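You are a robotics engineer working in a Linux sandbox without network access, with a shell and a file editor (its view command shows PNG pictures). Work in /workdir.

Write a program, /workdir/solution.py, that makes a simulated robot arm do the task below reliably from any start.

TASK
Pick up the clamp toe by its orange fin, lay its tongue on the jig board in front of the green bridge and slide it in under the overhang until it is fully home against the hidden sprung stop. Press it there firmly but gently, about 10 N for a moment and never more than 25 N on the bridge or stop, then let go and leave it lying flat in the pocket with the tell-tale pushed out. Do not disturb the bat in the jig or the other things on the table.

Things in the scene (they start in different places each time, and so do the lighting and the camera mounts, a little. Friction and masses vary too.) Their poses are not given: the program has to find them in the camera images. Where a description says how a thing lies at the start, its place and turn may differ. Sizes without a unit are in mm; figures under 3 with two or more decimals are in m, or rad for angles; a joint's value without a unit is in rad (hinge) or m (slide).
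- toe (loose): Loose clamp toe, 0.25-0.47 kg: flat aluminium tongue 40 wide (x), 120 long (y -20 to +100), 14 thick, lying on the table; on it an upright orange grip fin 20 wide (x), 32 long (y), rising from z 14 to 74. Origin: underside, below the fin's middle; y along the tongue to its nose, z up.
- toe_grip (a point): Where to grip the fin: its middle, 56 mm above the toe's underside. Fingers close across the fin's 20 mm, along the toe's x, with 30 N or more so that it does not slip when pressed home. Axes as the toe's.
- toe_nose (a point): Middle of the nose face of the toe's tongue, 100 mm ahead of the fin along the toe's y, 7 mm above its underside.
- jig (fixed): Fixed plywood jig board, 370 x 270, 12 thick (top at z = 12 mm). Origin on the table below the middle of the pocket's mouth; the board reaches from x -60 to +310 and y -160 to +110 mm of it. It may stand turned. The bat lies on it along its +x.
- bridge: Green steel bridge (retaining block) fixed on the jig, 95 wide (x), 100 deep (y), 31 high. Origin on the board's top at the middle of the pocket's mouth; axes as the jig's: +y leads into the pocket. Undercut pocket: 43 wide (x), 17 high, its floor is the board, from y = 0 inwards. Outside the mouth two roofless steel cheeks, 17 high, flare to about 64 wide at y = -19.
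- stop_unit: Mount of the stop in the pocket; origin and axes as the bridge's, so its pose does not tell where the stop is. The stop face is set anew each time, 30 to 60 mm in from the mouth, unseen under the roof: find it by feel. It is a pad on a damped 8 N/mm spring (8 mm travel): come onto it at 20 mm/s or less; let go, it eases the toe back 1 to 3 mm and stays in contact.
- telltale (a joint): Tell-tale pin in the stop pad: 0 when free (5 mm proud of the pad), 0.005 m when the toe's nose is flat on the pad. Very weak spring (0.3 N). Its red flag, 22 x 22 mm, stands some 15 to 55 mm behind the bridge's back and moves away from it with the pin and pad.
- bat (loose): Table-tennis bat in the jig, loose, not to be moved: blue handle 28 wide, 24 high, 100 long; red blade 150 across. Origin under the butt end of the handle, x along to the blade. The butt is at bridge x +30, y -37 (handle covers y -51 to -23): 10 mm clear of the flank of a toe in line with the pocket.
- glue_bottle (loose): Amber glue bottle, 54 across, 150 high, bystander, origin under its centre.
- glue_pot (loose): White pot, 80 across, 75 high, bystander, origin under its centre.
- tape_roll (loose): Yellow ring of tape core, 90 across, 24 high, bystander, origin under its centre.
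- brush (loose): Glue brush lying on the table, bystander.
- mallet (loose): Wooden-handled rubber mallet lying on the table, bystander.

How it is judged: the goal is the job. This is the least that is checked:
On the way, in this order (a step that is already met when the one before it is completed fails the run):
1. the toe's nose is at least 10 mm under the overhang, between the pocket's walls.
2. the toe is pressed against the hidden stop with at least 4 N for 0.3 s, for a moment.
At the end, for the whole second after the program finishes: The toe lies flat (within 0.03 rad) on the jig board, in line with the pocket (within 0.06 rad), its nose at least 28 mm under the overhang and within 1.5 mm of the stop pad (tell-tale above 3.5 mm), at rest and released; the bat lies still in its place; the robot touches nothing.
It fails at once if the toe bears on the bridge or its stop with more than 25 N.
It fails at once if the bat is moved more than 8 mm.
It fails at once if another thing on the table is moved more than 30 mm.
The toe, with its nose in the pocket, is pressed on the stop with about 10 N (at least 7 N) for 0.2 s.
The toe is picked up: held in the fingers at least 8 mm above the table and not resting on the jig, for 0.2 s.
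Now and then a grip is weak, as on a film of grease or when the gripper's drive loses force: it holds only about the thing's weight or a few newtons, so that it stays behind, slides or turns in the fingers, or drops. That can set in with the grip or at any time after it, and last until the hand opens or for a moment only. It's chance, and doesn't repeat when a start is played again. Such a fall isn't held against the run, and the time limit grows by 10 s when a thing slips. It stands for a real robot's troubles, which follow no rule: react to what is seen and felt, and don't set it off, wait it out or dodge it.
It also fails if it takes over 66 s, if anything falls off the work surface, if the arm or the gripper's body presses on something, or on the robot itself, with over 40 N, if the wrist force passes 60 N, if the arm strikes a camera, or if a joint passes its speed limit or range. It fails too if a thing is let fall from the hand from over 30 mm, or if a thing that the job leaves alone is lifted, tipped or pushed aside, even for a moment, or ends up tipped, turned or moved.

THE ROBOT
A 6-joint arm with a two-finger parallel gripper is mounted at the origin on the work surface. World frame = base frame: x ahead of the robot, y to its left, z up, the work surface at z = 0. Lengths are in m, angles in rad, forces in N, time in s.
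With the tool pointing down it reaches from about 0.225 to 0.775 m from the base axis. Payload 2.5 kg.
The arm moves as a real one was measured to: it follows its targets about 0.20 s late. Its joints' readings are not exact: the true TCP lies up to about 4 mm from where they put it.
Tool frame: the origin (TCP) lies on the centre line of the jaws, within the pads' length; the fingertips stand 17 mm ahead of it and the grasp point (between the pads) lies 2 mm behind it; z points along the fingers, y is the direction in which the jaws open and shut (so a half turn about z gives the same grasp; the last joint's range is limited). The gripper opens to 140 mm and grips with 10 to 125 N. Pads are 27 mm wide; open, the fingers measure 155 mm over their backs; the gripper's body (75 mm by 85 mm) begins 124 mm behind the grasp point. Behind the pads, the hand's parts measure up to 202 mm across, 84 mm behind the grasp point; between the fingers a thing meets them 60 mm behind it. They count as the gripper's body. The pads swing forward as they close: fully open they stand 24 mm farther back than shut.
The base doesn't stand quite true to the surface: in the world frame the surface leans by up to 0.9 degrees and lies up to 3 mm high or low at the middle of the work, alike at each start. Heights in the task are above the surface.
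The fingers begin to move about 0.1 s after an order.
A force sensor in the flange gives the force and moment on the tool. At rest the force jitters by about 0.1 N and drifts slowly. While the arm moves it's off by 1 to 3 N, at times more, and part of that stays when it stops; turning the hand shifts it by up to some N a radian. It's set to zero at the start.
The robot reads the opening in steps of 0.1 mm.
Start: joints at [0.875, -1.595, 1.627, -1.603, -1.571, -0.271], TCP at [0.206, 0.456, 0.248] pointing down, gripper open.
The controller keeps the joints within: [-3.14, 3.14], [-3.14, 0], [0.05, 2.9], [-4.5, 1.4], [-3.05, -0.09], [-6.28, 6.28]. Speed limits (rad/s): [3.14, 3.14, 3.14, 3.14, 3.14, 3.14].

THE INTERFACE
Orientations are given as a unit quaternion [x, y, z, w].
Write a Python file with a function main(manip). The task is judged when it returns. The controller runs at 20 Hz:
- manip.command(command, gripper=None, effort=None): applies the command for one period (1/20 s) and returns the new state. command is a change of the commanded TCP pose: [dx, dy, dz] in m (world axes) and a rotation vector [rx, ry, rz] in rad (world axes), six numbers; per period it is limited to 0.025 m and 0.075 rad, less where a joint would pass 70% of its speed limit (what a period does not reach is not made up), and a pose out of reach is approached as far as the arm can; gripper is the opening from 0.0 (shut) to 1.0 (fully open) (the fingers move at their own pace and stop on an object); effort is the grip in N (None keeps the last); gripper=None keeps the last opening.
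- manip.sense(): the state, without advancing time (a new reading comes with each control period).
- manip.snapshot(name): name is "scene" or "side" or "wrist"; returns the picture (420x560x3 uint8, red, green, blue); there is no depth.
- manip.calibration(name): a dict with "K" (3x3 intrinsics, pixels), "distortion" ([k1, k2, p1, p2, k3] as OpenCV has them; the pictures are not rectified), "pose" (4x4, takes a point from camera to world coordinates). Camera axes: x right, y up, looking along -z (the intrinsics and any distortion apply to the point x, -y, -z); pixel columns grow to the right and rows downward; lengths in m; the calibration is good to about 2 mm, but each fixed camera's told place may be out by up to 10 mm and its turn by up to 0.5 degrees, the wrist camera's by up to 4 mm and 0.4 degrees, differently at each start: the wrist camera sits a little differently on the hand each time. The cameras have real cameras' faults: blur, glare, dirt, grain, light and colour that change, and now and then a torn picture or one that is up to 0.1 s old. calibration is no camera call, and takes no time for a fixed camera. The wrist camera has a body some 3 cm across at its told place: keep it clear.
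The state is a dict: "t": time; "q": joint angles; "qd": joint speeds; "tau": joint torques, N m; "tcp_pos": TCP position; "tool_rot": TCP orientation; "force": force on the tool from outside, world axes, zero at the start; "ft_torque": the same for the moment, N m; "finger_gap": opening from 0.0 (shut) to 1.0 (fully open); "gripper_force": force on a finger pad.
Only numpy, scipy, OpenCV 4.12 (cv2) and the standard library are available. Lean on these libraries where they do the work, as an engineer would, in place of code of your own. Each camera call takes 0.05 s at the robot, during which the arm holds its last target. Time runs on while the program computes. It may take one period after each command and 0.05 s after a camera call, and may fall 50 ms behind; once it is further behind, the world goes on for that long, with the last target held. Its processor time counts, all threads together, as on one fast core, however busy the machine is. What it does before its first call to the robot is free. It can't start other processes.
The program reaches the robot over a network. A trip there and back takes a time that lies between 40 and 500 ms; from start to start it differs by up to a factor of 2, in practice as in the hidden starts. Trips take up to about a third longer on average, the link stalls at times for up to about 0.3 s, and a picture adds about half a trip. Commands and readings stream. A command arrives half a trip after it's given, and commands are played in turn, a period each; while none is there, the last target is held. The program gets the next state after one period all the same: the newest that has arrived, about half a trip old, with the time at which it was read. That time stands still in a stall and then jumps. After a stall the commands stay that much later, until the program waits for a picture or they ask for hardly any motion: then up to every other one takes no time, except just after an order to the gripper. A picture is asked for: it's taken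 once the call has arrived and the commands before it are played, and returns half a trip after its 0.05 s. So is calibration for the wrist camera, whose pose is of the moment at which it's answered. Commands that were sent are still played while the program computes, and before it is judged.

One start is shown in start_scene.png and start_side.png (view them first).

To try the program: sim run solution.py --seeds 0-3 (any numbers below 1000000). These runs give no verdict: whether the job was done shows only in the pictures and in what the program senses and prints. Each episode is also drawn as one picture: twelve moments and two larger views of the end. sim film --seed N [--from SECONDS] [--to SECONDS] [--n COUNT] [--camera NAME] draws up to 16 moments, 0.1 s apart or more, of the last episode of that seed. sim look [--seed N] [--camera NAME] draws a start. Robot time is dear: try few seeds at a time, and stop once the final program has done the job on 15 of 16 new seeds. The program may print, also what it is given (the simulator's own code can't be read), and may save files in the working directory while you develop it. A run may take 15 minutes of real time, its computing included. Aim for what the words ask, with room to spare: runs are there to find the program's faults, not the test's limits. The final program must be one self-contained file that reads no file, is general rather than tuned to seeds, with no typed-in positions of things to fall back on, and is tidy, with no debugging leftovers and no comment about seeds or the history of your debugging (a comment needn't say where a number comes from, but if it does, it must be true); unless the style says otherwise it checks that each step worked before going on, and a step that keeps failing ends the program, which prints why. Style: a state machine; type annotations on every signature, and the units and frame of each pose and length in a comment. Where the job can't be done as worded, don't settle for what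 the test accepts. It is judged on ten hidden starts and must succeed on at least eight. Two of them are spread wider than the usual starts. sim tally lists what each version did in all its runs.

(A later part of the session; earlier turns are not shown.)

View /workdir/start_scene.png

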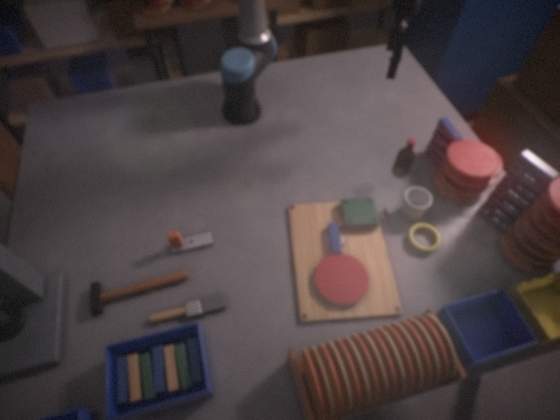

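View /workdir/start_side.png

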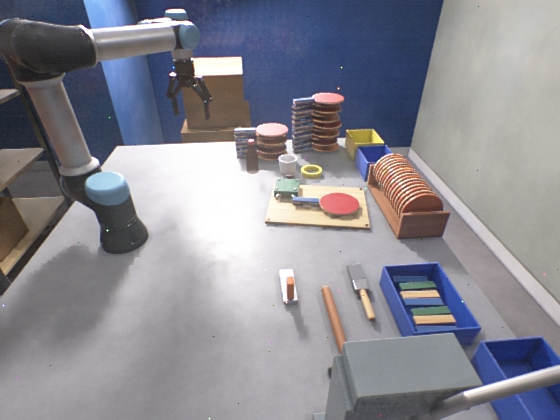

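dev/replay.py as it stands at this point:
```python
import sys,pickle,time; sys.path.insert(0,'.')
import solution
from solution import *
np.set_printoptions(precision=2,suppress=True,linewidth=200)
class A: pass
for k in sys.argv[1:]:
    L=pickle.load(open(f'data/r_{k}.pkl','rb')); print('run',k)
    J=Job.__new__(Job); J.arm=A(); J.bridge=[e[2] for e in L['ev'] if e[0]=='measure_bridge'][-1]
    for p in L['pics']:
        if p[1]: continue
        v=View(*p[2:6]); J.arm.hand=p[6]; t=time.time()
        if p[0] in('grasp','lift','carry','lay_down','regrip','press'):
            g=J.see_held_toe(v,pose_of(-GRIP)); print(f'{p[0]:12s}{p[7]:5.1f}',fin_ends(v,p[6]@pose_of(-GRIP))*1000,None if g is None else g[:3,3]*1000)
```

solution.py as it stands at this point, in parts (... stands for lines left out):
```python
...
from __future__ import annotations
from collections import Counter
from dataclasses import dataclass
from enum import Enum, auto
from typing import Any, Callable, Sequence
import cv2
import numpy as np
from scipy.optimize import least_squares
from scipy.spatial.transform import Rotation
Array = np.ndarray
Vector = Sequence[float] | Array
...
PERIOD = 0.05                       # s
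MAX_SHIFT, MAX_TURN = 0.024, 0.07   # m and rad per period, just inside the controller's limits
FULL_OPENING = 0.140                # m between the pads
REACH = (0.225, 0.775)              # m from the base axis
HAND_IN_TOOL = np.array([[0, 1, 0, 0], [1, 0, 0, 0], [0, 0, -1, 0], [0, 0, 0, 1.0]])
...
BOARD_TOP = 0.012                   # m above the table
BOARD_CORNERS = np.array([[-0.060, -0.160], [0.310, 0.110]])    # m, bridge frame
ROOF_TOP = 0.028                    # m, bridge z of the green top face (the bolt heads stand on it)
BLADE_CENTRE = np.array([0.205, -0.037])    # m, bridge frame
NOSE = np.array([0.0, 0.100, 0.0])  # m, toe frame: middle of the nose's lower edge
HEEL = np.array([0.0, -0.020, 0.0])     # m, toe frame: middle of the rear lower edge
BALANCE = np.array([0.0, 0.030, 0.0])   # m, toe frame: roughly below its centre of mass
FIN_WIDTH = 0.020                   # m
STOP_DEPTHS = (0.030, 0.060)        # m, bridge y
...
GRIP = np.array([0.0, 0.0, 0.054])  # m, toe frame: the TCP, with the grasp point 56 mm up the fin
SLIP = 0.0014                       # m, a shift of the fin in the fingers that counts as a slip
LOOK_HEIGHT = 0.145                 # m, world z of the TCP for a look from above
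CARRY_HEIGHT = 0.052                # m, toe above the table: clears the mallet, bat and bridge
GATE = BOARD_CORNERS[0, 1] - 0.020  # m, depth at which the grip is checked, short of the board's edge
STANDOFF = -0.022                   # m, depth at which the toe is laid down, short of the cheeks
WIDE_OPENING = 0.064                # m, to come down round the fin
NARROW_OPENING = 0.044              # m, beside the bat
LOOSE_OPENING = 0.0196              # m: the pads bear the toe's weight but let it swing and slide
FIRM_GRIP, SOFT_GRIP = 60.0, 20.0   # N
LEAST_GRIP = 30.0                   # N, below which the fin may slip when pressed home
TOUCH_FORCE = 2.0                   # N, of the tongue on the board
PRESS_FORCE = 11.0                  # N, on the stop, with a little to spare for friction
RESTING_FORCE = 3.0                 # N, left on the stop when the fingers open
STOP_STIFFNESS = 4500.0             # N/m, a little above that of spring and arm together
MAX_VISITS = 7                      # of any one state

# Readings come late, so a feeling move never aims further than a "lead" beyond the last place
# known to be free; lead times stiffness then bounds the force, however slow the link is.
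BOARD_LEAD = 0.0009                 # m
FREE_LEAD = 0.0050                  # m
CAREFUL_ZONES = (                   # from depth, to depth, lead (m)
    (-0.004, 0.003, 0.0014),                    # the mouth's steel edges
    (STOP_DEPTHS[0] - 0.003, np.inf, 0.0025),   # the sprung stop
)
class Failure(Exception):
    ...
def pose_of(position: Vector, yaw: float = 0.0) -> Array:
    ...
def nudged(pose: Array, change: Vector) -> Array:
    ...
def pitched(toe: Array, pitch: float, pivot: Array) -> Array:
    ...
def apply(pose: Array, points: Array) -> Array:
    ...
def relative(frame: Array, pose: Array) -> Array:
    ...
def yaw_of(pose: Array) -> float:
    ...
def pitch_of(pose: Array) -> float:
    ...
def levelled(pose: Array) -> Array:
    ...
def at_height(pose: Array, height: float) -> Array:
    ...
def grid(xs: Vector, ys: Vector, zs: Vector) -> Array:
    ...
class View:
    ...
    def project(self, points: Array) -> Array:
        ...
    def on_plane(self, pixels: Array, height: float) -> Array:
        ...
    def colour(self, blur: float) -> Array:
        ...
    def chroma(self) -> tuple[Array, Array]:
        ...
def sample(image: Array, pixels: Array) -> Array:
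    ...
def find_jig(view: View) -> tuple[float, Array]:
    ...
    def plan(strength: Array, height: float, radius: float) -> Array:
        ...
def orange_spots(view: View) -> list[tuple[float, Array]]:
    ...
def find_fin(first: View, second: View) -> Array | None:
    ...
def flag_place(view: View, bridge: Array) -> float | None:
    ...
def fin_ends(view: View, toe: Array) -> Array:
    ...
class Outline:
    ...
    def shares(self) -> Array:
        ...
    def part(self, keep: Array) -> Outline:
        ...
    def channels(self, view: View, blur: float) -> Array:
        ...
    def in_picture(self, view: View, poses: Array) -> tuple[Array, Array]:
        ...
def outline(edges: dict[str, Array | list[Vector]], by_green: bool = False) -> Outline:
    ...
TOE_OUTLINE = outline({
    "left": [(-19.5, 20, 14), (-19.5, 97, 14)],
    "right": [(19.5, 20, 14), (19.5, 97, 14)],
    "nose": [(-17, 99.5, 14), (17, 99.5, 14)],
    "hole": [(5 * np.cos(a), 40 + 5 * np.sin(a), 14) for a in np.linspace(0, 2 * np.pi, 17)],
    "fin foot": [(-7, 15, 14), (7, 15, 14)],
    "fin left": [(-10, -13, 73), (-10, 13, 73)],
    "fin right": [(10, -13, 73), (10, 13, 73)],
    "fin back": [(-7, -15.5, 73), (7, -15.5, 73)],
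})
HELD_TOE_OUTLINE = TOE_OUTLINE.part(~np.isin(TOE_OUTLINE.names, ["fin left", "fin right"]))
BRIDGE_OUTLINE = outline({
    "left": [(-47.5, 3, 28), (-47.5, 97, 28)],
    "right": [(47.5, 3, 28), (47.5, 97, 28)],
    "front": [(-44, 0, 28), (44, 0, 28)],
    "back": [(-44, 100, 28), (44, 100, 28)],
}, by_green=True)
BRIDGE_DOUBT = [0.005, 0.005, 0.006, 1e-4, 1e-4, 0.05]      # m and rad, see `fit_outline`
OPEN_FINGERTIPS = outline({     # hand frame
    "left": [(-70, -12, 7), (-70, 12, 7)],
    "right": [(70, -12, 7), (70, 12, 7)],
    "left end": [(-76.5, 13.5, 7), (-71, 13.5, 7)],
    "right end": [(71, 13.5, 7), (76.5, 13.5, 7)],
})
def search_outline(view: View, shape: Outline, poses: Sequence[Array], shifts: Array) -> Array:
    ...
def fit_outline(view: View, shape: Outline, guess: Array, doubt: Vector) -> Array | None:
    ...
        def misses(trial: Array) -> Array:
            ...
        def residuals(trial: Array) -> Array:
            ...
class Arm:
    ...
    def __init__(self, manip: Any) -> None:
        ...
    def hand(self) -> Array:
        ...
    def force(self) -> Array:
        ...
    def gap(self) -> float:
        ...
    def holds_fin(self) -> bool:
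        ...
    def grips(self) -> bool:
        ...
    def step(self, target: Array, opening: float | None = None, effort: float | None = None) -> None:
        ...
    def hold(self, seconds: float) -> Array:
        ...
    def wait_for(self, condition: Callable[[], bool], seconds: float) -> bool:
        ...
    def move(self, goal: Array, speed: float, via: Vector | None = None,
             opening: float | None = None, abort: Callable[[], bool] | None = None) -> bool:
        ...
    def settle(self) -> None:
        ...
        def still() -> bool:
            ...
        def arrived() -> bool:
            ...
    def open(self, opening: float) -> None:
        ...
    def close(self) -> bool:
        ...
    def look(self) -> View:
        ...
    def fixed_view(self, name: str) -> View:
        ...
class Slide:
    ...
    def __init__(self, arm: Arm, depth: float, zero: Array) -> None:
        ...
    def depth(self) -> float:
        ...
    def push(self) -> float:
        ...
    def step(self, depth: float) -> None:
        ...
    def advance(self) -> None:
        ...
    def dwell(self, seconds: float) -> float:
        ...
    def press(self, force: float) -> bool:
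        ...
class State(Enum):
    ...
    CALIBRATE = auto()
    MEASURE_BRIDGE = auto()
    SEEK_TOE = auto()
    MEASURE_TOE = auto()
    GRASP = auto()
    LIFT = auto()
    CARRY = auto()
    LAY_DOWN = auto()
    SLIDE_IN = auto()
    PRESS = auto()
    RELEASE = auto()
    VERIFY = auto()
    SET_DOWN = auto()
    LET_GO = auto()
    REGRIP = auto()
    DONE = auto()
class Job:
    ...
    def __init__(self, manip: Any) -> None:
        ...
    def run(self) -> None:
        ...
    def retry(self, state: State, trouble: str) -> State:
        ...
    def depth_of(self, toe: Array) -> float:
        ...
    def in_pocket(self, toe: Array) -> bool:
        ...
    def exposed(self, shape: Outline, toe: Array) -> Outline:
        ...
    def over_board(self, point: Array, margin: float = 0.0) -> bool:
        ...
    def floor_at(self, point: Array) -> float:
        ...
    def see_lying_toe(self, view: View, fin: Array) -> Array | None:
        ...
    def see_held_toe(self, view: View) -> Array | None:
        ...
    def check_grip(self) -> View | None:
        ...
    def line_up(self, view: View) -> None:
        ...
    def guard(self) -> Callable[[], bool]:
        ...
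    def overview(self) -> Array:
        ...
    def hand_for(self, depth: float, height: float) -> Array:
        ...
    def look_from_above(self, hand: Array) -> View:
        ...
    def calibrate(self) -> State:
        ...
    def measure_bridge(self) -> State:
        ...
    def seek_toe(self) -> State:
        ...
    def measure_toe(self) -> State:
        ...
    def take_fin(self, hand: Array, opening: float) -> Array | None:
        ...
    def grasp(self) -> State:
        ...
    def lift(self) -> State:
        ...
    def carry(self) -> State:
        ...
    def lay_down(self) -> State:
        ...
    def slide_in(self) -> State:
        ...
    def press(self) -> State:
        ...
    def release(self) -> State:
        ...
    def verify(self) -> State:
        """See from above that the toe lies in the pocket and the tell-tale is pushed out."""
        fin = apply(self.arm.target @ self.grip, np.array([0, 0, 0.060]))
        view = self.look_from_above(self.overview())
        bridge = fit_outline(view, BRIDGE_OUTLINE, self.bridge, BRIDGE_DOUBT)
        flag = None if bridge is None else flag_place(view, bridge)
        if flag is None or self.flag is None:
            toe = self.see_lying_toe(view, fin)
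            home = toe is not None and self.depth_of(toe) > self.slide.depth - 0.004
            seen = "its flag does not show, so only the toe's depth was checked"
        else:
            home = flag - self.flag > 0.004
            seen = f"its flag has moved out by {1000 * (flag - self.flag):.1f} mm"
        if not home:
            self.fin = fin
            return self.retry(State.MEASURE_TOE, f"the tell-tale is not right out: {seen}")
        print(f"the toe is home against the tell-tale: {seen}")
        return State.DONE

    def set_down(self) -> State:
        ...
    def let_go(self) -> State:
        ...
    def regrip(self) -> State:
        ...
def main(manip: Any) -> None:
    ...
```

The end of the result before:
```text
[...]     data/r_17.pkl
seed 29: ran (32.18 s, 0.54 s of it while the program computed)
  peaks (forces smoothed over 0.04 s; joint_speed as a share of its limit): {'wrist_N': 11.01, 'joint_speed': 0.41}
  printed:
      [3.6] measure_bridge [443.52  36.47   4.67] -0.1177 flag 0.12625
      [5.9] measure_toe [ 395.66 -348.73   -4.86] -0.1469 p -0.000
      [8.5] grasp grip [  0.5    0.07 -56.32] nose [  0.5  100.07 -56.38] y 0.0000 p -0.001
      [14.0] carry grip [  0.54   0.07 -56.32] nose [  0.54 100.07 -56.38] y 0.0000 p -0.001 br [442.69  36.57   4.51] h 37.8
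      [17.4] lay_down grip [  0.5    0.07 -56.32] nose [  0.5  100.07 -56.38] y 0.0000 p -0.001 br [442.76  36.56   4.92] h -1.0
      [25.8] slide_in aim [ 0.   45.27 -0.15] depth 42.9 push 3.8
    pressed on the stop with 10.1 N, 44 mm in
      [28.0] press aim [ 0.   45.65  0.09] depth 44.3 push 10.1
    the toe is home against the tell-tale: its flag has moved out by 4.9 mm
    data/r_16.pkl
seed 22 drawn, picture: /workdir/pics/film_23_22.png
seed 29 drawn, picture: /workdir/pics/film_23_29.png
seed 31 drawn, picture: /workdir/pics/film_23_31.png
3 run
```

```bash
cd /workdir; python3 - <<'E'
exec(open('dev/ed.py').read())
rep('''        if not home:
''','''        if not home and self.arm.state["t"] > LAST_RETRY:
            raise Failure(f"the tell-tale is not right out, and time is short: {seen}")
        if not home:
''')
rep("MAX_VISITS = 7 ","LAST_RETRY = 52.0                   # s, after which pressing again would overrun the time allowed\nMAX_VISITS = 7 ")
save()
E
awk 'length>115' solution.py; sed -n 1,85p solution.py; sed -n '/^# -* robot/,$p' solution.py | head -c 22000
```

```bash
cd /workdir; sed -n '/    # States\./,$p' solution.py
```

```text
        legs = [(goal @ pose_of([x * gate / y, gate, 0]), 0.16), (goal, 0.10)] if y < gate - 0.03 else [(goal, 0.10)]
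"""Pick up the clamp toe, slide it under the bridge and press it on the hidden stop.

The fixed cameras tell roughly where the bridge and the toe are, the wrist camera measures them,
and the board's height and the stop are found by feel. `Job` is the state machine.

Units are m, rad, N and s unless a comment says otherwise. A pose is a 4x4 matrix. Frames:
  world   the robot's base, z up.
  hand    origin at the TCP, z up against the fingers, x across the jaws, y towards the wrist
          camera's side: the axes of a toe that is held as it should be.
  toe     origin on the underside below the fin, y to the nose, z up.
  bridge  origin on the board at the middle of the pocket's mouth, y into the pocket, z up.
"Depth" is how far the toe's nose is past the mouth (bridge y, m).
"""
from __future__ import annotations

from collections import Counter
from dataclasses import dataclass
from enum import Enum, auto
from typing import Any, Callable, Sequence

import cv2
import numpy as np
from scipy.optimize import least_squares
from scipy.spatial.transform import Rotation

Array = np.ndarray
Vector = Sequence[float] | Array

# The robot.
PERIOD = 0.05                       # s
MAX_SHIFT, MAX_TURN = 0.024, 0.07   # m and rad per period, just inside the controller's limits
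FULL_OPENING = 0.140                # m between the pads
REACH = (0.225, 0.775)              # m from the base axis
HAND_IN_TOOL = np.array([[0, 1, 0, 0], [1, 0, 0, 0], [0, 0, -1, 0], [0, 0, 0, 1.0]])

# The things.
BOARD_TOP = 0.012                   # m above the table
BOARD_CORNERS = np.array([[-0.060, -0.160], [0.310, 0.110]])    # m, bridge frame
ROOF_TOP = 0.028                    # m, bridge z of the green top face (the bolt heads stand on it)
BLADE_CENTRE = np.array([0.205, -0.037])    # m, bridge frame
NOSE = np.array([0.0, 0.100, 0.0])  # m, toe frame: middle of the nose's lower edge
HEEL = np.array([0.0, -0.020, 0.0])     # m, toe frame: middle of the rear lower edge
BALANCE = np.array([0.0, 0.030, 0.0])   # m, toe frame: roughly below its centre of mass
FIN_WIDTH = 0.020                   # m
STOP_DEPTHS = (0.030, 0.060)        # m, bridge y

# How the job is done.
GRIP = np.array([0.0, 0.0, 0.054])  # m, toe frame: the TCP, with the grasp point 56 mm up the fin
SLIP = 0.0014                       # m, a shift of the fin in the fingers that counts as a slip
LOOK_HEIGHT = 0.145                 # m, world z of the TCP for a look from above
CARRY_HEIGHT = 0.052                # m, toe above the table: clears the mallet, bat and bridge
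GATE = BOARD_CORNERS[0, 1] - 0.020  # m, depth at which the grip is checked, short of the board's edge
STANDOFF = -0.022                   # m, depth at which the toe is laid down, short of the cheeks
WIDE_OPENING = 0.064                # m, to come down round the fin
NARROW_OPENING = 0.044              # m, beside the bat
LOOSE_OPENING = 0.0196              # m: the pads bear the toe's weight but let it swing and slide
FIRM_GRIP, SOFT_GRIP = 60.0, 20.0   # N
LEAST_GRIP = 30.0                   # N, below which the fin may slip when pressed home
TOUCH_FORCE = 2.0                   # N, of the tongue on the board
PRESS_FORCE = 11.0                  # N, on the stop, with a little to spare for friction
RESTING_FORCE = 3.0                 # N, left on the stop when the fingers open
STOP_STIFFNESS = 4500.0             # N/m, a little above that of spring and arm together
LAST_RETRY = 52.0                   # s, after which pressing again would overrun the time allowed
MAX_VISITS = 7                      # of any one state

# Readings come late, so a feeling move never aims further than a "lead" beyond the last place
# known to be free; lead times stiffness then bounds the force, however slow the link is.
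BOARD_LEAD = 0.0009                 # m
FREE_LEAD = 0.0050                  # m
CAREFUL_ZONES = (                   # from depth, to depth, lead (m)
    (-0.004, 0.003, 0.0014),                    # the mouth's steel edges
    (STOP_DEPTHS[0] - 0.003, np.inf, 0.0025),   # the sprung stop
)


class Failure(Exception):
    """The job cannot be finished; the message says why."""


# ------------------------------------------------------------------------------------ geometry


def pose_of(position: Vector, yaw: float = 0.0) -> Array:
    """Level pose at `position` (m), turned by `yaw` (rad) about z."""
    cos, sin = np.cos(yaw), np.sin(yaw)
# --------------------------------------------------------------------------------------- robot


class Arm:
    """The robot, driven by world poses of the hand, which always points down."""

    def __init__(self, manip: Any) -> None:
        self.manip = manip
        self.state: dict[str, Any] = manip.sense()
        self.target = self.hand             # world pose last commanded
        self.lens = manip.calibration("wrist")
        self.mount = relative(self.hand, self.lens["pose"])     # wrist camera, hand frame

    @property
    def hand(self) -> Array:
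        """World pose (m) of the hand at the newest reading."""
        tool = pose_of(self.state["tcp_pos"])
        tool[:3, :3] = Rotation.from_quat(self.state["tool_rot"]).as_matrix()
        return tool @ HAND_IN_TOOL

    @property
    def force(self) -> Array:
        """Outside force (N) on the hand, in the hand's axes."""
        return self.state["force"] @ self.target[:3, :3]

    @property
    def gap(self) -> float:
        """Opening (m) between the pads."""
        return self.state["finger_gap"] * FULL_OPENING

    def holds_fin(self) -> bool:
        """Whether the pads stand a fin's width apart."""
        return abs(self.gap - FIN_WIDTH) < 0.005

    def grips(self) -> bool:
        """Whether the fin is between the pads, and squeezed hard enough."""
        return self.holds_fin() and self.state["gripper_force"] > LEAST_GRIP

    def step(self, target: Array, opening: float | None = None, effort: float | None = None) -> None:
        """Spend one period aiming at the world pose `target`; `opening` in m, `effort` in N."""
        shift = target[:3, 3] - self.target[:3, 3]
        turn = Rotation.from_matrix(target[:3, :3] @ self.target[:3, :3].T).as_rotvec()
        share = 1 / max(1.0, np.linalg.norm(shift) / MAX_SHIFT, np.linalg.norm(turn) / MAX_TURN)
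        gripper = None if opening is None else opening / FULL_OPENING
        self.state = self.manip.command(share * np.r_[shift, turn], gripper, effort)
        commanded = pose_of(self.target[:3, 3] + share * shift)
        commanded[:3, :3] = Rotation.from_rotvec(share * turn).as_matrix() @ self.target[:3, :3]
        self.target = commanded

    def hold(self, seconds: float) -> Array:
        """Stand still; returns the mean force (N, hand axes) meanwhile."""
        forces = []
        for _ in range(round(seconds / PERIOD)):
            self.step(self.target)
            forces.append(self.force)
        return np.mean(forces, axis=0)

    def wait_for(self, condition: Callable[[], bool], seconds: float) -> bool:
        """Stand still until `condition` holds, for `seconds` at most; returns whether it does."""
        for _ in range(round(seconds / PERIOD)):
            if condition():
                return True
            self.step(self.target)
        return condition()

    def move(self, goal: Array, speed: float, via: Vector | None = None,
             opening: float | None = None, abort: Callable[[], bool] | None = None) -> bool:
        """Go to the level world pose `goal` at a mean `speed` (m/s), bending towards `via` (world, m).

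        Returns False if `abort` cut the move short.
        """
        start, end = self.target[:3, 3], goal[:3, 3]
        via = (start + end) / 2 if via is None else np.array(via)
        yaw, turn = yaw_of(self.target), yaw_of(relative(self.target, goal))
        length = np.linalg.norm(via - start) + np.linalg.norm(end - via)
        seconds = max(length / speed, abs(turn) / 0.85, 2 * np.sqrt(length), PERIOD)
        for phase in np.linspace(0, np.pi, int(seconds / PERIOD) + 2)[1:]:
            if abort is not None and abort():
                return False
            s = (1 - np.cos(phase)) / 2
            place = (1 - s) ** 2 * start + 2 * s * (1 - s) * via + s ** 2 * end
            self.step(pose_of(place, yaw + s * turn), opening)
        return True

    def settle(self) -> None:
        """Wait until the hand has reached its target and stands still."""
        def still() -> bool:
            return np.abs(self.state["qd"]).max() < 0.006

        def arrived() -> bool:
            return still() and np.linalg.norm(self.state["tcp_pos"] - self.target[:3, 3]) < 0.0006

        if not self.wait_for(arrived, 1.5) and still():
            self.target = self.hand     # the controller held a joint back and did not make it up

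    def open(self, opening: float) -> None:
        """Open the fingers to `opening` (m) and wait until they are clear of the fin."""
        self.step(self.target, opening)
        if not self.wait_for(lambda: self.gap > FIN_WIDTH + 0.012, 2.5):
            raise Failure("the fingers do not open")

    def close(self) -> bool:
        """Close softly, so that the fin finds its place, then grip firmly; True if the fin is held."""
        self.step(self.target, 0.0, SOFT_GRIP)
        self.wait_for(lambda: self.gap < FIN_WIDTH + 0.003, 2.5)
        self.step(self.target, 0.0, FIRM_GRIP)
        self.wait_for(lambda: self.state["gripper_force"] > 0.8 * FIRM_GRIP, 1.2)
        return self.grips()

    def look(self) -> View:
        """Wrist picture, taken once the hand stands still."""
        self.settle()
        image = self.manip.snapshot("wrist")
        self.state = self.manip.sense()
        return View(image, self.lens["K"], self.lens["distortion"], self.hand @ self.mount)

    def fixed_view(self, name: str) -> View:
        """Picture from a fixed camera."""
        lens = self.manip.calibration(name)
        return View(self.manip.snapshot(name), lens["K"], lens["distortion"], lens["pose"])


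class Slide:
    """Moves the held toe along the pocket, lightly on the board and yielding to the walls."""

    def __init__(self, arm: Arm, depth: float, zero: Array) -> None:
        """`depth` (m) is the nose's at present, `zero` the force (N, hand axes) felt out of contact."""
        self.arm = arm
        self.mouth = arm.target @ pose_of([0, -depth, 0])   # world pose of the hand at depth 0
        self.aim = np.array([0.0, depth, 0.0])              # m, hand's target in the frame `mouth`
        self.zero = zero.copy()
        self.trail: list[tuple[float, float]] = []          # depth (m) and force along y (N)

    @property
    def depth(self) -> float:
        """Depth (m) at the newest reading, if the toe has kept its place in the fingers."""
        return float(relative(self.mouth, self.arm.hand)[1, 3])

    @property
    def push(self) -> float:
        """Force (N) against the nose, beyond the drag of sliding."""
        return float(self.zero[1] - self.arm.force[1])

    def step(self, depth: float) -> None:
        """Spend one period aiming at `depth` (m), giving way sideways and in height."""
        side, _, up = self.arm.force - self.zero
        self.aim[0] += PERIOD * 1e-4 * np.clip(side - np.clip(side, -2.0, 2.0), -8, 8)
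        self.aim[2] += PERIOD * 4e-5 * np.clip(up - TOUCH_FORCE, -8, 8)
        self.aim[1] = depth
        self.arm.step(self.mouth @ pose_of(self.aim))

    def advance(self) -> None:
        """One period forwards, as fast as the leads allow; the drag is re-measured on the way."""
        depth = self.depth
        self.trail.append((depth, self.arm.force[1]))
        behind = [force for at, force in self.trail if 0.002 < depth - at < 0.008]
        if len(behind) > 4:
            self.zero[1] = np.median(behind)
        limits = [max(start, depth + lead) for start, end, lead in CAREFUL_ZONES if depth < end]
        self.step(max(self.aim[1], min(*limits, depth + FREE_LEAD, self.aim[1] + 0.014 * PERIOD)))

    def dwell(self, seconds: float) -> float:
        """Stay at this depth for `seconds` of fresh readings; returns the mean push (N) meanwhile."""
        end, pushes = self.arm.state["t"] + seconds, []
        while self.arm.state["t"] < end:
            self.step(self.aim[1])
            pushes.append(self.push)
        return float(np.mean(pushes))

    def press(self, force: float) -> bool:
        """Step until the push is near `force` (N); False if it does not answer the steps."""
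        for _ in range(4):
            self.dwell(0.55)
            error = force - self.dwell(0.15)
            if abs(error) < 0.9:
                return True
            self.step(self.aim[1] + min(error, force) / STOP_STIFFNESS)
        return False


# ----------------------------------------------------------------------------------------- job


class State(Enum):
    """Steps of the job; SET_DOWN, REGRIP and SEEK_TOE also recover from a slip."""

    CALIBRATE = auto()
    MEASURE_BRIDGE = auto()
    SEEK_TOE = auto()
    MEASURE_TOE = auto()
    GRASP = auto()
    LIFT = auto()
    CARRY = auto()
    LAY_DOWN = auto()
    SLIDE_IN = auto()
    PRESS = auto()
    RELEASE = auto()
    VERIFY = auto()
    SET_DOWN = auto()
    LET_GO = auto()
    REGRIP = auto()
    DONE = auto()


class Job:
    """The state machine: each state's method checks its own result and returns the next state."""

    bridge: Array           # world pose
    toe: Array              # world pose where the toe was last seen lying
    grip: Array             # toe's pose in the hand frame
    ends: Array             # m, what `fin_ends` gave when the fin was gripped
    fin: Array | None       # world place (m) near which to look for the fin
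    flag: float | None      # m, bridge y of the tell-tale's flag before it is pushed
    slide: Slide

    def __init__(self, manip: Any) -> None:
        self.arm = Arm(manip)
        self.trouble = "no reason noted"

    def run(self) -> None:
        """Step through the states until the job is done or one of them keeps failing."""
        state, visits = State.CALIBRATE, Counter[State]()
        while state is not State.DONE:
            visits[state] += 1
            if visits[state] > MAX_VISITS:
                raise Failure(f"{state.name} was tried {MAX_VISITS} times; last trouble: {self.trouble}")
            state = getattr(self, state.name.lower())()

    def retry(self, state: State, trouble: str) -> State:
        """Report `trouble` and go on with `state`."""
        print(f"{self.arm.state['t']:.1f} s: {trouble}")
        self.trouble = trouble
        return state

    # Measurements.

    def depth_of(self, toe: Array) -> float:
        """Depth (m) of a toe at the world pose `toe`."""
        return float(apply(relative(self.bridge, toe), NOSE)[1])

    def in_pocket(self, toe: Array) -> bool:
        """Whether a toe at the world pose `toe` has its nose at or under the overhang."""
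        x, y, z = apply(relative(self.bridge, toe), NOSE)
        return abs(x) < 0.008 and y > -0.003 and z < 0.010

    def exposed(self, shape: Outline, toe: Array) -> Outline:
        """The part of a toe's outline that the roof does not hide, at the world pose `toe`."""
        x, y, z = apply(relative(self.bridge, toe), shape.points).T
        return shape.part((np.abs(x) > 0.050) | (y < -0.008) | (y > 0.105) | (z > ROOF_TOP))

    def over_board(self, point: Array, margin: float = 0.0) -> bool:
        """Whether a world point (m) is over the jig board, or within `margin` (m) of it."""
        place = apply(np.linalg.inv(self.bridge), point)[:2]
        return bool(np.all((BOARD_CORNERS[0] - margin < place) & (place < BOARD_CORNERS[1] + margin)))

    def floor_at(self, point: Array) -> float:
        """World z (m) of the board or the table below a world point (m)."""
        return self.bridge[2, 3] - (0.0 if self.over_board(point) else BOARD_TOP)

    def see_lying_toe(self, view: View, fin: Array) -> Array | None:
        """World pose of a toe that lies with its fin near `fin` (world, m), on table or board."""
        floor = self.floor_at(fin)
        centre = view.on_plane(view.project(fin[None]), floor + 0.060)[0]
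        lined_up = pose_of([*centre[:2], floor], yaw_of(self.bridge))
        if self.in_pocket(lined_up):
            shape, yaws = self.exposed(TOE_OUTLINE, lined_up), np.arange(-0.08, 0.09, 0.02)
        else:
            shape, yaws = TOE_OUTLINE, np.arange(-np.pi, np.pi, 0.04)
        steps = np.arange(-0.012, 0.0121, 0.002)
        guess = search_outline(view, shape, [lined_up @ pose_of([0, 0, 0], yaw) for yaw in yaws],
                               grid(steps[1:-1], steps[1:-1], [0.0]))
        if self.over_board(apply(guess, NOSE), 0.015) and not self.over_board(apply(guess, HEEL), -0.015):
            # Dropped at the board's edge, it lies on the table, on the board, or leans from its heel.
            board, table = self.bridge[2, 3], self.bridge[2, 3] - BOARD_TOP     # m, world z
            rests = [] if self.over_board(apply(guess, NOSE), -0.010) else [(table, 0.0)]
            if self.over_board(apply(guess, BALANCE), 0.015):
                rests += [(board, 0.0)]
            if not self.over_board(apply(guess, BALANCE), -0.015):
                rests += [(table, pitch) for pitch in np.arange(0.10, 0.25, 0.03)]
            poses = [pitched(at_height(guess, height) @ pose_of([0, 0, 0], yaw), pitch, HEEL)
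                     for height, pitch in rests for yaw in (-0.04, 0.0, 0.04)]
            guess = search_outline(view, shape, poses, grid(steps, steps, [0.0]))
        toe = fit_outline(view, shape, guess, [0.005, 0.005, 0.003, 0.002, 0.002, 0.05])
        # Its rounded edges make it look a little smaller, and so about 3 mm lower, than it is.
        return None if toe is None else pose_of([0, 0, 0.003]) @ toe

    def see_held_toe(self, view: View) -> Array | None:
        """Toe's pose in the hand frame, refined from `grip`; from above its pitch hardly shows."""
        hand = self.arm.hand
        shape = self.exposed(HELD_TOE_OUTLINE, hand @ self.grip)
        shifts = grid([0.0], np.arange(-0.005, 0.0051, 0.0005), np.arange(-0.005, 0.0051, 0.001))
        guess = search_outline(view, shape, [hand @ self.grip], shifts @ hand[:3, :3].T)
        toe = fit_outline(view, shape, guess, [0.002, 0.003, 0.002, 0.001, 0.001, 0.001])
        return None if toe is None else relative(hand, toe)

    def check_grip(self) -> View | None:
        """A wrist picture if the toe is still held firmly where it was, else None."""
        for _ in range(2):      # one bad picture is no proof of a slip
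            view = self.arm.look()
            if not self.arm.grips():
                return None
            if np.all(np.abs(fin_ends(view, self.arm.hand @ self.grip) - self.ends) < SLIP):
                return view
        return None

    def line_up(self, view: View) -> None:
        """Refine, as far as the picture allows, where the held toe and the pocket are sideways."""
        flanks = BRIDGE_OUTLINE.part(np.isin(BRIDGE_OUTLINE.names, ["left", "right"]))
        bridge = fit_outline(view, flanks, self.bridge, [0.002, 1e-5, 0.001, 1e-4, 1e-4, 1e-4])
        if bridge is not None:
            self.bridge = levelled(bridge)
        grip = self.see_held_toe(view)
        if grip is not None:
            self.grip[0, 3] += (grip[0, 3] - self.grip[0, 3]) / 3

    def guard(self) -> Callable[[], bool]:
        """A test for breaking off a move with the toe: the grip has failed, or something is in the way."""
        zero = self.arm.force
        return lambda: not self.arm.grips() or np.linalg.norm(self.arm.force - zero) > 13.0

    # Places for the hand.

    def overview(self) -> Array:
        """World pose of the hand from which the wrist camera sees bridge and flag."""
        return at_height(self.bridge @ pose_of([0, 0.005, 0]), LOOK_HEIGHT)

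    def hand_for(self, depth: float, height: float) -> Array:
        """World pose of the hand that has the held toe in line at `depth`, `height` (m) above the board."""
        hand = self.bridge @ pose_of([0, depth, height], -yaw_of(self.grip))
        return hand @ pose_of(-apply(self.grip, NOSE))

    def look_from_above(self, hand: Array) -> View:
        """Travel high to the world pose `hand` with the fingers open and take a wrist picture."""
        here = self.arm.target
        if here[2, 3] < LOOK_HEIGHT - 0.02:
            self.arm.move(at_height(here, LOOK_HEIGHT - 0.02), 0.2)
        top = max(self.arm.target[2, 3], hand[2, 3])
        via = [*hand[:2, 3], top] if top > hand[2, 3] else None
        self.arm.move(hand, 0.28, via, FULL_OPENING)
        return self.arm.look()

    # States.

    def calibrate(self) -> State:
        """Correct the wrist camera's mount by the open fingertips, and find the jig roughly."""
        view, hand = self.arm.look(), self.arm.hand
        steps = np.arange(-0.008, 0.0081, 0.001)
        guess = search_outline(view, OPEN_FINGERTIPS, [hand], grid(steps, steps, [-0.003, 0.0, 0.003]))
        tips = fit_outline(view, OPEN_FINGERTIPS, guess, [0.005, 0.005, 0.005, 1e-4, 1e-4, 0.004])
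        if tips is None:
            return self.retry(State.CALIBRATE, "the wrist camera does not show the fingertips")
        self.arm.mount = relative(tips, view.pose)
        scene, side = self.arm.fixed_view("scene"), self.arm.fixed_view("side")
        score, self.bridge = find_jig(scene)
        if score < 0.25:
            score, self.bridge = find_jig(side)
        if score < 0.25:
            return self.retry(State.CALIBRATE, "the fixed cameras do not show the jig")
        self.fin = find_fin(scene, side)
        return State.MEASURE_BRIDGE

    def measure_bridge(self) -> State:
        """Measure the bridge and the free tell-tale's flag from above."""
        view = self.look_from_above(self.overview())
        steps = np.arange(-0.030, 0.0301, 0.002)
        turned = [self.bridge @ pose_of([0, 0.05, 0], yaw) @ pose_of([0, -0.05, 0])
                  for yaw in np.arange(-0.18, 0.181, 0.03)]
        guess = search_outline(view, BRIDGE_OUTLINE, turned, grid(steps, steps, [0.0]))
        seen = fit_outline(view, BRIDGE_OUTLINE, guess, BRIDGE_DOUBT)
        if seen is None:
            self.bridge = self.bridge @ pose_of([0, -0.004, 0])     # a new viewpoint moves any glare
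            return self.retry(State.MEASURE_BRIDGE, "the wrist camera does not show the bridge")
        self.bridge = levelled(seen)
        self.flag = flag_place(view, self.bridge)
        return State.MEASURE_TOE

    def seek_toe(self) -> State:
        """Look for the fin afresh with the fixed cameras."""
        fin = find_fin(self.arm.fixed_view("scene"), self.arm.fixed_view("side"))
        if fin is not None:
            self.fin = fin
        return State.MEASURE_TOE

    def measure_toe(self) -> State:
        """Measure the lying toe from above the likeliest place."""
        place = self.fin
        if place is None:
            return self.retry(State.SEEK_TOE, "the fixed cameras do not show the fin")
        view = self.look_from_above(pose_of([*place[:2], LOOK_HEIGHT], yaw_of(self.arm.target)))
        spots = sorted((fin for _, fin in orange_spots(view)), key=lambda fin: np.linalg.norm(fin - place))
        for fin in spots[:3]:
            toe = self.see_lying_toe(view, fin)
            if toe is not None:
                self.toe = toe
                return State.REGRIP if self.in_pocket(toe) else State.GRASP
        # Turning the hand moves glare and lens dirt off the toe.
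        self.arm.move(self.arm.target @ pose_of([0, 0, 0], 0.3), 0.1)
        return self.retry(State.SEEK_TOE, "the wrist camera does not show the toe")

    def take_fin(self, hand: Array, opening: float) -> Array | None:
        """Come down to the world pose `hand` with the fingers `opening` (m) apart and grip the fin.

        Returns the force (N, hand axes) felt just before the grip, or None if no toe is held.
        """
        above = hand @ pose_of([0, 0, 0.050])
        self.arm.move(above, 0.2, opening=opening)
        self.arm.wait_for(lambda: self.arm.gap < opening + 0.02, 1.5)
        self.arm.move(hand, 0.08)
        self.arm.settle()
        zero = self.arm.hold(0.1)
        if not self.arm.close():
            return None
        lay = relative(hand, self.toe)
        self.grip = nudged(pose_of([0, *lay[1:3, 3]]), [0, 0, 0, pitch_of(lay), 0, 0])    # centred by the pads
        for _ in range(2):
            view = self.arm.look()
            seen = self.see_held_toe(view)
            self.grip = self.grip if seen is None else seen
            self.ends = fin_ends(view, self.arm.hand @ self.grip)
            if np.all(np.abs(self.ends) < 0.006):
                return zero
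        return None

    def grasp(self) -> State:
        """Grip the fin of the toe where it lies."""
        hand = pose_of(apply(self.toe, GRIP), yaw_of(self.toe))
        if self.take_fin(hand, WIDE_OPENING) is None:
            return self.retry(State.LET_GO, "the grip on the fin is not sound")
        return State.LIFT

    def lift(self) -> State:
        """Lift the toe and see that it came along."""
        height = self.bridge[2, 3] - BOARD_TOP + CARRY_HEIGHT + GRIP[2]
        self.arm.move(at_height(self.arm.target, height), 0.07)
        if self.check_grip() is None:
            return self.retry(State.SET_DOWN, "the toe slipped as it was lifted")
        return State.CARRY

    def carry(self) -> State:
        """Bring the toe in line with the pocket, above the place where it is to be laid.

        A toe that has swung down in the fingers would catch on the board's edge, so the grip is
        checked just short of it.
        """
        arm = self.arm
        goal = at_height(self.hand_for(STANDOFF, 0.0), arm.target[2, 3])
        x, y = relative(goal, arm.target)[:2, 3]
        gate = GATE - STANDOFF
        legs = [(goal @ pose_of([x * gate / y, gate, 0]), 0.16), (goal, 0.10)] if y < gate - 0.03 else [(goal, 0.10)]
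        for end, speed in legs:
            x, y = relative(end, arm.target)[:2, 3]
            via = apply(end, np.array([0, -np.hypot(x, y) / 2, 0])) if end is goal else None    # clear of the bat
            view = self.check_grip() if arm.move(end, speed, via, abort=self.guard()) else None
            if view is None:
                return self.
```

```text
    # States.

    def calibrate(self) -> State:
        """Correct the wrist camera's mount by the open fingertips, and find the jig roughly."""
        view, hand = self.arm.look(), self.arm.hand
        steps = np.arange(-0.008, 0.0081, 0.001)
        guess = search_outline(view, OPEN_FINGERTIPS, [hand], grid(steps, steps, [-0.003, 0.0, 0.003]))
        tips = fit_outline(view, OPEN_FINGERTIPS, guess, [0.005, 0.005, 0.005, 1e-4, 1e-4, 0.004])
        if tips is None:
            return self.retry(State.CALIBRATE, "the wrist camera does not show the fingertips")
        self.arm.mount = relative(tips, view.pose)
        scene, side = self.arm.fixed_view("scene"), self.arm.fixed_view("side")
        score, self.bridge = find_jig(scene)
        if score < 0.25:
            score, self.bridge = find_jig(side)
        if score < 0.25:
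            return self.retry(State.CALIBRATE, "the fixed cameras do not show the jig")
        self.fin = find_fin(scene, side)
        return State.MEASURE_BRIDGE

    def measure_bridge(self) -> State:
        """Measure the bridge and the free tell-tale's flag from above."""
        view = self.look_from_above(self.overview())
        steps = np.arange(-0.030, 0.0301, 0.002)
        turned = [self.bridge @ pose_of([0, 0.05, 0], yaw) @ pose_of([0, -0.05, 0])
                  for yaw in np.arange(-0.18, 0.181, 0.03)]
        guess = search_outline(view, BRIDGE_OUTLINE, turned, grid(steps, steps, [0.0]))
        seen = fit_outline(view, BRIDGE_OUTLINE, guess, BRIDGE_DOUBT)
        if seen is None:
            self.bridge = self.bridge @ pose_of([0, -0.004, 0])     # a new viewpoint moves any glare
            return self.retry(State.MEASURE_BRIDGE, "the wrist camera does not show the bridge")
        self.bridge = levelled(seen)
        self.flag = flag_place(view, self.bridge)
        return State.MEASURE_TOE

    def seek_toe(self) -> State:
        """Look for the fin afresh with the fixed cameras."""
        fin = find_fin(self.arm.fixed_view("scene"), self.arm.fixed_view("side"))
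        if fin is not None:
            self.fin = fin
        return State.MEASURE_TOE

    def measure_toe(self) -> State:
        """Measure the lying toe from above the likeliest place."""
        place = self.fin
        if place is None:
            return self.retry(State.SEEK_TOE, "the fixed cameras do not show the fin")
        view = self.look_from_above(pose_of([*place[:2], LOOK_HEIGHT], yaw_of(self.arm.target)))
        spots = sorted((fin for _, fin in orange_spots(view)), key=lambda fin: np.linalg.norm(fin - place))
        for fin in spots[:3]:
            toe = self.see_lying_toe(view, fin)
            if toe is not None:
                self.toe = toe
                return State.REGRIP if self.in_pocket(toe) else State.GRASP
        # Turning the hand moves glare and lens dirt off the toe.
        self.arm.move(self.arm.target @ pose_of([0, 0, 0], 0.3), 0.1)
        return self.retry(State.SEEK_TOE, "the wrist camera does not show the toe")

    def take_fin(self, hand: Array, opening: float) -> Array | None:
        """Come down to the world pose `hand` with the fingers `opening` (m) apart and grip the fin.

        Returns the force (N, hand axes) felt just before the grip, or None if no toe is held.
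        """
        above = hand @ pose_of([0, 0, 0.050])
        self.arm.move(above, 0.2, opening=opening)
        self.arm.wait_for(lambda: self.arm.gap < opening + 0.02, 1.5)
        self.arm.move(hand, 0.08)
        self.arm.settle()
        zero = self.arm.hold(0.1)
        if not self.arm.close():
            return None
        lay = relative(hand, self.toe)
        self.grip = nudged(pose_of([0, *lay[1:3, 3]]), [0, 0, 0, pitch_of(lay), 0, 0])    # centred by the pads
        for _ in range(2):
            view = self.arm.look()
            seen = self.see_held_toe(view)
            self.grip = self.grip if seen is None else seen
            self.ends = fin_ends(view, self.arm.hand @ self.grip)
            if np.all(np.abs(self.ends) < 0.006):
                return zero
        return None

    def grasp(self) -> State:
        """Grip the fin of the toe where it lies."""
        hand = pose_of(apply(self.toe, GRIP), yaw_of(self.toe))
        if self.take_fin(hand, WIDE_OPENING) is None:
            return self.retry(State.LET_GO, "the grip on the fin is not sound")
        return State.LIFT

    def lift(self) -> State:
        """Lift the toe and see that it came along."""
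        height = self.bridge[2, 3] - BOARD_TOP + CARRY_HEIGHT + GRIP[2]
        self.arm.move(at_height(self.arm.target, height), 0.07)
        if self.check_grip() is None:
            return self.retry(State.SET_DOWN, "the toe slipped as it was lifted")
        return State.CARRY

    def carry(self) -> State:
        """Bring the toe in line with the pocket, above the place where it is to be laid.

        A toe that has swung down in the fingers would catch on the board's edge, so the grip is
        checked just short of it.
        """
        arm = self.arm
        goal = at_height(self.hand_for(STANDOFF, 0.0), arm.target[2, 3])
        x, y = relative(goal, arm.target)[:2, 3]
        gate = GATE - STANDOFF
        legs = [(goal @ pose_of([x * gate / y, gate, 0]), 0.16), (goal, 0.10)] if y < gate - 0.03 else [(goal, 0.10)]
        for end, speed in legs:
            x, y = relative(end, arm.target)[:2, 3]
            via = apply(end, np.array([0, -np.hypot(x, y) / 2, 0])) if end is goal else None    # clear of the bat
            view = self.check_grip() if arm.move(end, speed, via, abort=self.guard()) else None
            if view is None:
                return self.retry(State.SET_DOWN, "the toe slipped or caught on the way")
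        if abs(pitch_of(self.grip)) > 0.05:
            return self.retry(State.SET_DOWN, "the toe is not level in the fingers")
        self.line_up(view)
        return State.LAY_DOWN

    def lay_down(self) -> State:
        """Lower the tongue until it touches the board, then check how it lines up."""
        arm = self.arm
        start = self.hand_for(STANDOFF, 0.0025)
        if not arm.move(start, 0.045, abort=self.guard()):
            return self.retry(State.SET_DOWN, "the toe slipped or caught as it was lowered")
        arm.settle()
        zero = arm.hold(0.2)
        while arm.force[2] - zero[2] < TOUCH_FORCE + 0.5:
            if start[2, 3] - arm.target[2, 3] > 0.014 or not arm.holds_fin():
                return self.retry(State.LET_GO, "the board was not felt under the toe")
            arm.step(at_height(start, max(arm.hand[2, 3] - BOARD_LEAD, arm.target[2, 3] - 0.003 * PERIOD)))
        arm.step(at_height(start, arm.hand[2, 3]))
        view = self.check_grip()
        if view is None:
            return self.retry(State.LET_GO, "the toe slipped as it was laid down")
        self.line_up(view)
        arm.move(at_height(self.hand_for(STANDOFF, 0.0), arm.target[2, 3]), 0.005)
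        self.slide = Slide(arm, STANDOFF, zero)
        return State.SLIDE_IN

    def slide_in(self) -> State:
        """Slide the tongue into the pocket until the stop is felt."""
        slide = self.slide
        while True:
            slide.advance()
            if not self.arm.grips():
                return self.retry(State.LET_GO, "the grip failed while sliding")
            if slide.depth > STOP_DEPTHS[1] + 0.006:
                return self.retry(State.LET_GO, "the hand went on without the toe meeting the stop")
            if slide.depth > STOP_DEPTHS[0] - 0.004:
                if slide.push > 3.0:
                    return State.PRESS
            elif slide.push > 5.0:
                self.arm.move(slide.mouth @ pose_of([slide.aim[0], STANDOFF, slide.aim[2]]), 0.025)
                return self.retry(State.LET_GO, "the toe caught short of the stop")

    def press(self) -> State:
        """Press the toe on the stop for a moment."""
        if self.slide.press(PRESS_FORCE):
            push = self.slide.dwell(0.6)
            if push > PRESS_FORCE - 2.0:
                print(f"pressed on the stop with {push:.1f} N, {1000 * self.slide.depth:.0f} mm in")
                return State.RELEASE
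        return self.retry(State.LET_GO, "the force on the stop did not build up")

    def release(self) -> State:
        """Ease off, so that the spring does not kick the toe back, and open the fingers."""
        slide = self.slide
        slide.step(slide.aim[1] - (slide.push - RESTING_FORCE) / STOP_STIFFNESS)
        slide.dwell(0.5)
        self.arm.open(NARROW_OPENING)
        return State.VERIFY

    def verify(self) -> State:
        """See from above that the toe lies in the pocket and the tell-tale is pushed out."""
        fin = apply(self.arm.target @ self.grip, np.array([0, 0, 0.060]))
        view = self.look_from_above(self.overview())
        bridge = fit_outline(view, BRIDGE_OUTLINE, self.bridge, BRIDGE_DOUBT)
        flag = None if bridge is None else flag_place(view, bridge)
        if flag is None or self.flag is None:
            toe = self.see_lying_toe(view, fin)
            home = toe is not None and self.depth_of(toe) > self.slide.depth - 0.004
            seen = "its flag does not show, so only the toe's depth was checked"
        else:
            home = flag - self.flag > 0.004
            seen = f"its flag has moved out by {1000 * (flag - self.flag):.1f} mm"
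        if not home and self.arm.state["t"] > LAST_RETRY:
            raise Failure(f"the tell-tale is not right out, and time is short: {seen}")
        if not home:
            self.fin = fin
            return self.retry(State.MEASURE_TOE, f"the tell-tale is not right out: {seen}")
        print(f"the toe is home against the tell-tale: {seen}")
        return State.DONE

    def set_down(self) -> State:
        """Lower a toe that has slipped, held loosely and drawn back a little, so that it comes to lie flat."""
        arm = self.arm
        arm.step(arm.target, LOOSE_OPENING if arm.holds_fin() else None)
        arm.hold(0.4)
        if arm.gap > FIN_WIDTH - 0.005 and arm.state["gripper_force"] > 1.0:
            back = arm.target @ pose_of([0, -0.030, 0])
            low = at_height(back, self.floor_at(back[:3, 3]) + GRIP[2] + 0.002)
            arm.move(low, 0.05, via=back[:3, 3])
            arm.settle()
        return State.LET_GO

    def let_go(self) -> State:
        """Open the fingers, to look for the toe below them."""
        self.fin = self.arm.hand[:3, 3]
        self.arm.open(NARROW_OPENING)
        return State.MEASURE_TOE

    def regrip(self) -> State:
        """Take hold of a toe that lies in the pocket, on the pocket's own line, to push on."""
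        depth = self.depth_of(self.toe)
        zero = self.take_fin(self.bridge @ pose_of([0, depth - NOSE[1], GRIP[2]]), NARROW_OPENING)
        if zero is None:
            return self.retry(State.LET_GO, "the grip on the fin is not sound")
        self.slide = Slide(self.arm, self.depth_of(self.arm.target @ self.grip), zero - [0, 0, TOUCH_FORCE])
        return State.SLIDE_IN


def main(manip: Any) -> None:
    """Do the job, or say why it could not be done."""
    try:
        Job(manip).run()
    except Failure as failure:
        print(f"giving up: {failure}")
```

```bash
cd /workdir; python3 - <<'E'
exec(open('dev/ed.py').read())
between("    def calibrate(self)","        scene, side =",'''    def calibrate(self) -> State:
        """Correct the wrist camera's mount by where it shows the open fingertips."""
        steps = np.arange(-0.008, 0.0081, 0.001)
        for _ in range(3):
            view = self.arm.look()
            guess = search_outline(view, OPEN_FINGERTIPS, [self.arm.hand], grid(steps, steps, steps[4:-4:2]))
            tips = fit_outline(view, OPEN_FINGERTIPS, guess, [0.005, 0.005, 0.005, 1e-4, 1e-4, 0.004])
            if tips is not None:
                self.arm.mount = relative(tips, view.pose)
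                return State.SURVEY
        return self.retry(State.SURVEY, "the fingertips do not show; going by the camera's told place")

    def survey(self) -> State:
        """Find the jig and the fin roughly with the fixed cameras."""
''')
rep('self.retry(State.CALIBRATE, "the fixed','self.retry(State.SURVEY, "the fixed')
rep("    MEASURE_BRIDGE = auto()","    SURVEY = auto()\n    MEASURE_BRIDGE = auto()")
rep('"""Steps of the job; SET_DOWN, REGRIP and SEEK_TOE also recover from a slip."""','"""Steps of the job; SEEK_TOE, SET_DOWN, LET_GO and REGRIP are for when one has gone wrong."""')
rep("            self.bridge = self.bridge @ pose_of([0, -0.004, 0])     # a new viewpoint moves any glare\n","            self.bridge = guess\n")
rep("shifts = grid([0.0], np.arange(-0.005, 0.0051, 0.0005), np.arange(-0.005, 0.0051, 0.001))\n        guess = search_outline(view, shape, [hand @ self.grip], shifts @ hand[:3, :3].T)",
    "steps = np.arange(-0.005, 0.0051, 0.0005)\n        shifts = grid(steps[::2], steps, steps[::2]) @ hand[:3, :3].T\n        guess = search_outline(view, shape, [hand @ self.grip], shifts)")
between("        goal = at_height(self.hand_for(STANDOFF, 0.0), arm.target[2, 3])\n        x, y","        if abs(pitch_of",'''        goal = at_height(self.hand_for(STANDOFF, 0.0), arm.target[2, 3])
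        offset = relative(goal, arm.target)[:3, 3]      # m, from the goal, in its axes
        if STANDOFF + offset[1] < GATE - 0.030:
            offset *= (GATE - STANDOFF) / offset[1]
            if not arm.move(goal @ pose_of(offset), 0.16, abort=self.guard()) or self.check_grip() is None:
                return self.retry(State.SET_DOWN, "the toe slipped or caught on the way to the board")
        run_up = apply(goal, np.array([0, -np.linalg.norm(offset) / 2, 0]))     # keeps the toe off the bat
        view = self.check_grip() if arm.move(goal, 0.10, run_up, abort=self.guard()) else None
        if view is None:
            return self.retry(State.SET_DOWN, "the toe slipped or caught over the board")
''')
rep('''        self.aim[0] += PERIOD * 1e-4 * np.clip(side - np.clip(side, -2.0, 2.0), -8, 8)
        self.aim[2] += PERIOD * 4e-5 *''','''        self.aim[0] += PERIOD * SIDE_YIELD * np.clip(side - np.clip(side, -2.0, 2.0), -8, 8)
        self.aim[2] += PERIOD * UP_YIELD *''')
rep("0.014 * PERIOD","SLIDE_SPEED * PERIOD")
rep("LAST_RETRY = 52.0 ","SLIDE_SPEED = 0.014                 # m/s at most\nSIDE_YIELD, UP_YIELD = 1e-4, 4e-5   # m/s per N of force on the sliding toe\nLAST_RETRY = 52.0 ")
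save()
E
python3 dev/replay.py 2>/dev/null; python3 -c "import solution"; sim run solution.py --seeds 100-107
```

```text
seed 100: ran (36.56 s, 0.42 s of it while the program computed)
  peaks (forces smoothed over 0.04 s; joint_speed as a share of its limit): {'wrist_N': 11.11, 'joint_speed': 0.3}
  printed:
    pressed on the stop with 10.4 N, 59 mm in
    the toe is home against the tell-tale: its flag has moved out by 5.1 mm
seed 101: ran (32.81 s, 0.38 s of it while the program computed)
  peaks (forces smoothed over 0.04 s; joint_speed as a share of its limit): {'wrist_N': 11.11, 'joint_speed': 0.38}
  printed:
    pressed on the stop with 10.4 N, 43 mm in
    the toe is home against the tell-tale: its flag has moved out by 4.9 mm
seed 102: ran (42.54 s, 0.53 s of it while the program computed)
  peaks (forces smoothed over 0.04 s; joint_speed as a share of its limit): {'wrist_N': 11.41, 'joint_speed': 0.36}
  printed:
    10.4 s: the toe slipped as it was lifted
    pressed on the stop with 9.9 N, 49 mm in
    the toe is home against the tell-tale: its flag has moved out by 5.6 mm
seed 103: ran (34.03 s, 0.56 s of it while the program computed)
  peaks (forces smoothed over 0.04 s; joint_speed as a share of its limit): {'wrist_N': 10.4, 'joint_speed': 0.42}
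  printed:
    pressed on the stop with 10.2 N, 53 mm in
    the toe is home against the tell-tale: its flag has moved out by 4.9 mm
seed 104: ran (45.05 s, 0.47 s of it while the program computed)
  peaks (forces smoothed over 0.04 s; joint_speed as a share of its limit): {'wrist_N': 24.79, 'joint_speed': 0.32}
  printed:
    12.8 s: the toe slipped or caught on the way to the board
    pressed on the stop with 10.0 N, 44 mm in
    the toe is home against the tell-tale: its flag has moved out by 5.1 mm
seed 105: ran (36.9 s, 0.48 s of it while the program computed)
  peaks (forces smoothed over 0.04 s; joint_speed as a share of its limit): {'wrist_N': 10.49, 'joint_speed': 0.42}
  printed:
    pressed on the stop with 10.0 N, 48 mm in
    the toe is home against the tell-tale: its flag has moved out by 5.3 mm
seed 106: ran (35.38 s, 0.42 s of it while the program computed)
  peaks (forces smoothed over 0.04 s; joint_speed as a share of its limit): {'wrist_N': 11.26, 'joint_speed': 0.36}
  printed:
    pressed on the stop with 10.6 N, 38 mm in
    the toe is home against the tell-tale: its flag has moved out by 4.9 mm
seed 107: ran (35.66 s, 0.42 s of it while the program computed)
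  peaks (forces smoothed over 0.04 s; joint_speed as a share of its limit): {'wrist_N': 10.83, 'joint_speed': 0.47}
  printed:
    pressed on the stop with 10.2 N, 61 mm in
    the toe is home against the tell-tale: its flag has moved out by 5.1 mm
seed 100 drawn, picture: /workdir/pics/film_31_100.png
seed 101 drawn, picture: /workdir/pics/film_31_101.png
seed 102 drawn, picture: /workdir/pics/film_31_102.png
seed 103 drawn, picture: /workdir/pics/film_31_103.png
seed 104 drawn, picture: /workdir/pics/film_31_104.png
seed 105 drawn, picture: /workdir/pics/film_31_105.png
seed 106 drawn, picture: /workdir/pics/film_31_106.png
seed 107 drawn, picture: /workdir/pics/film_31_107.png
8 run
```

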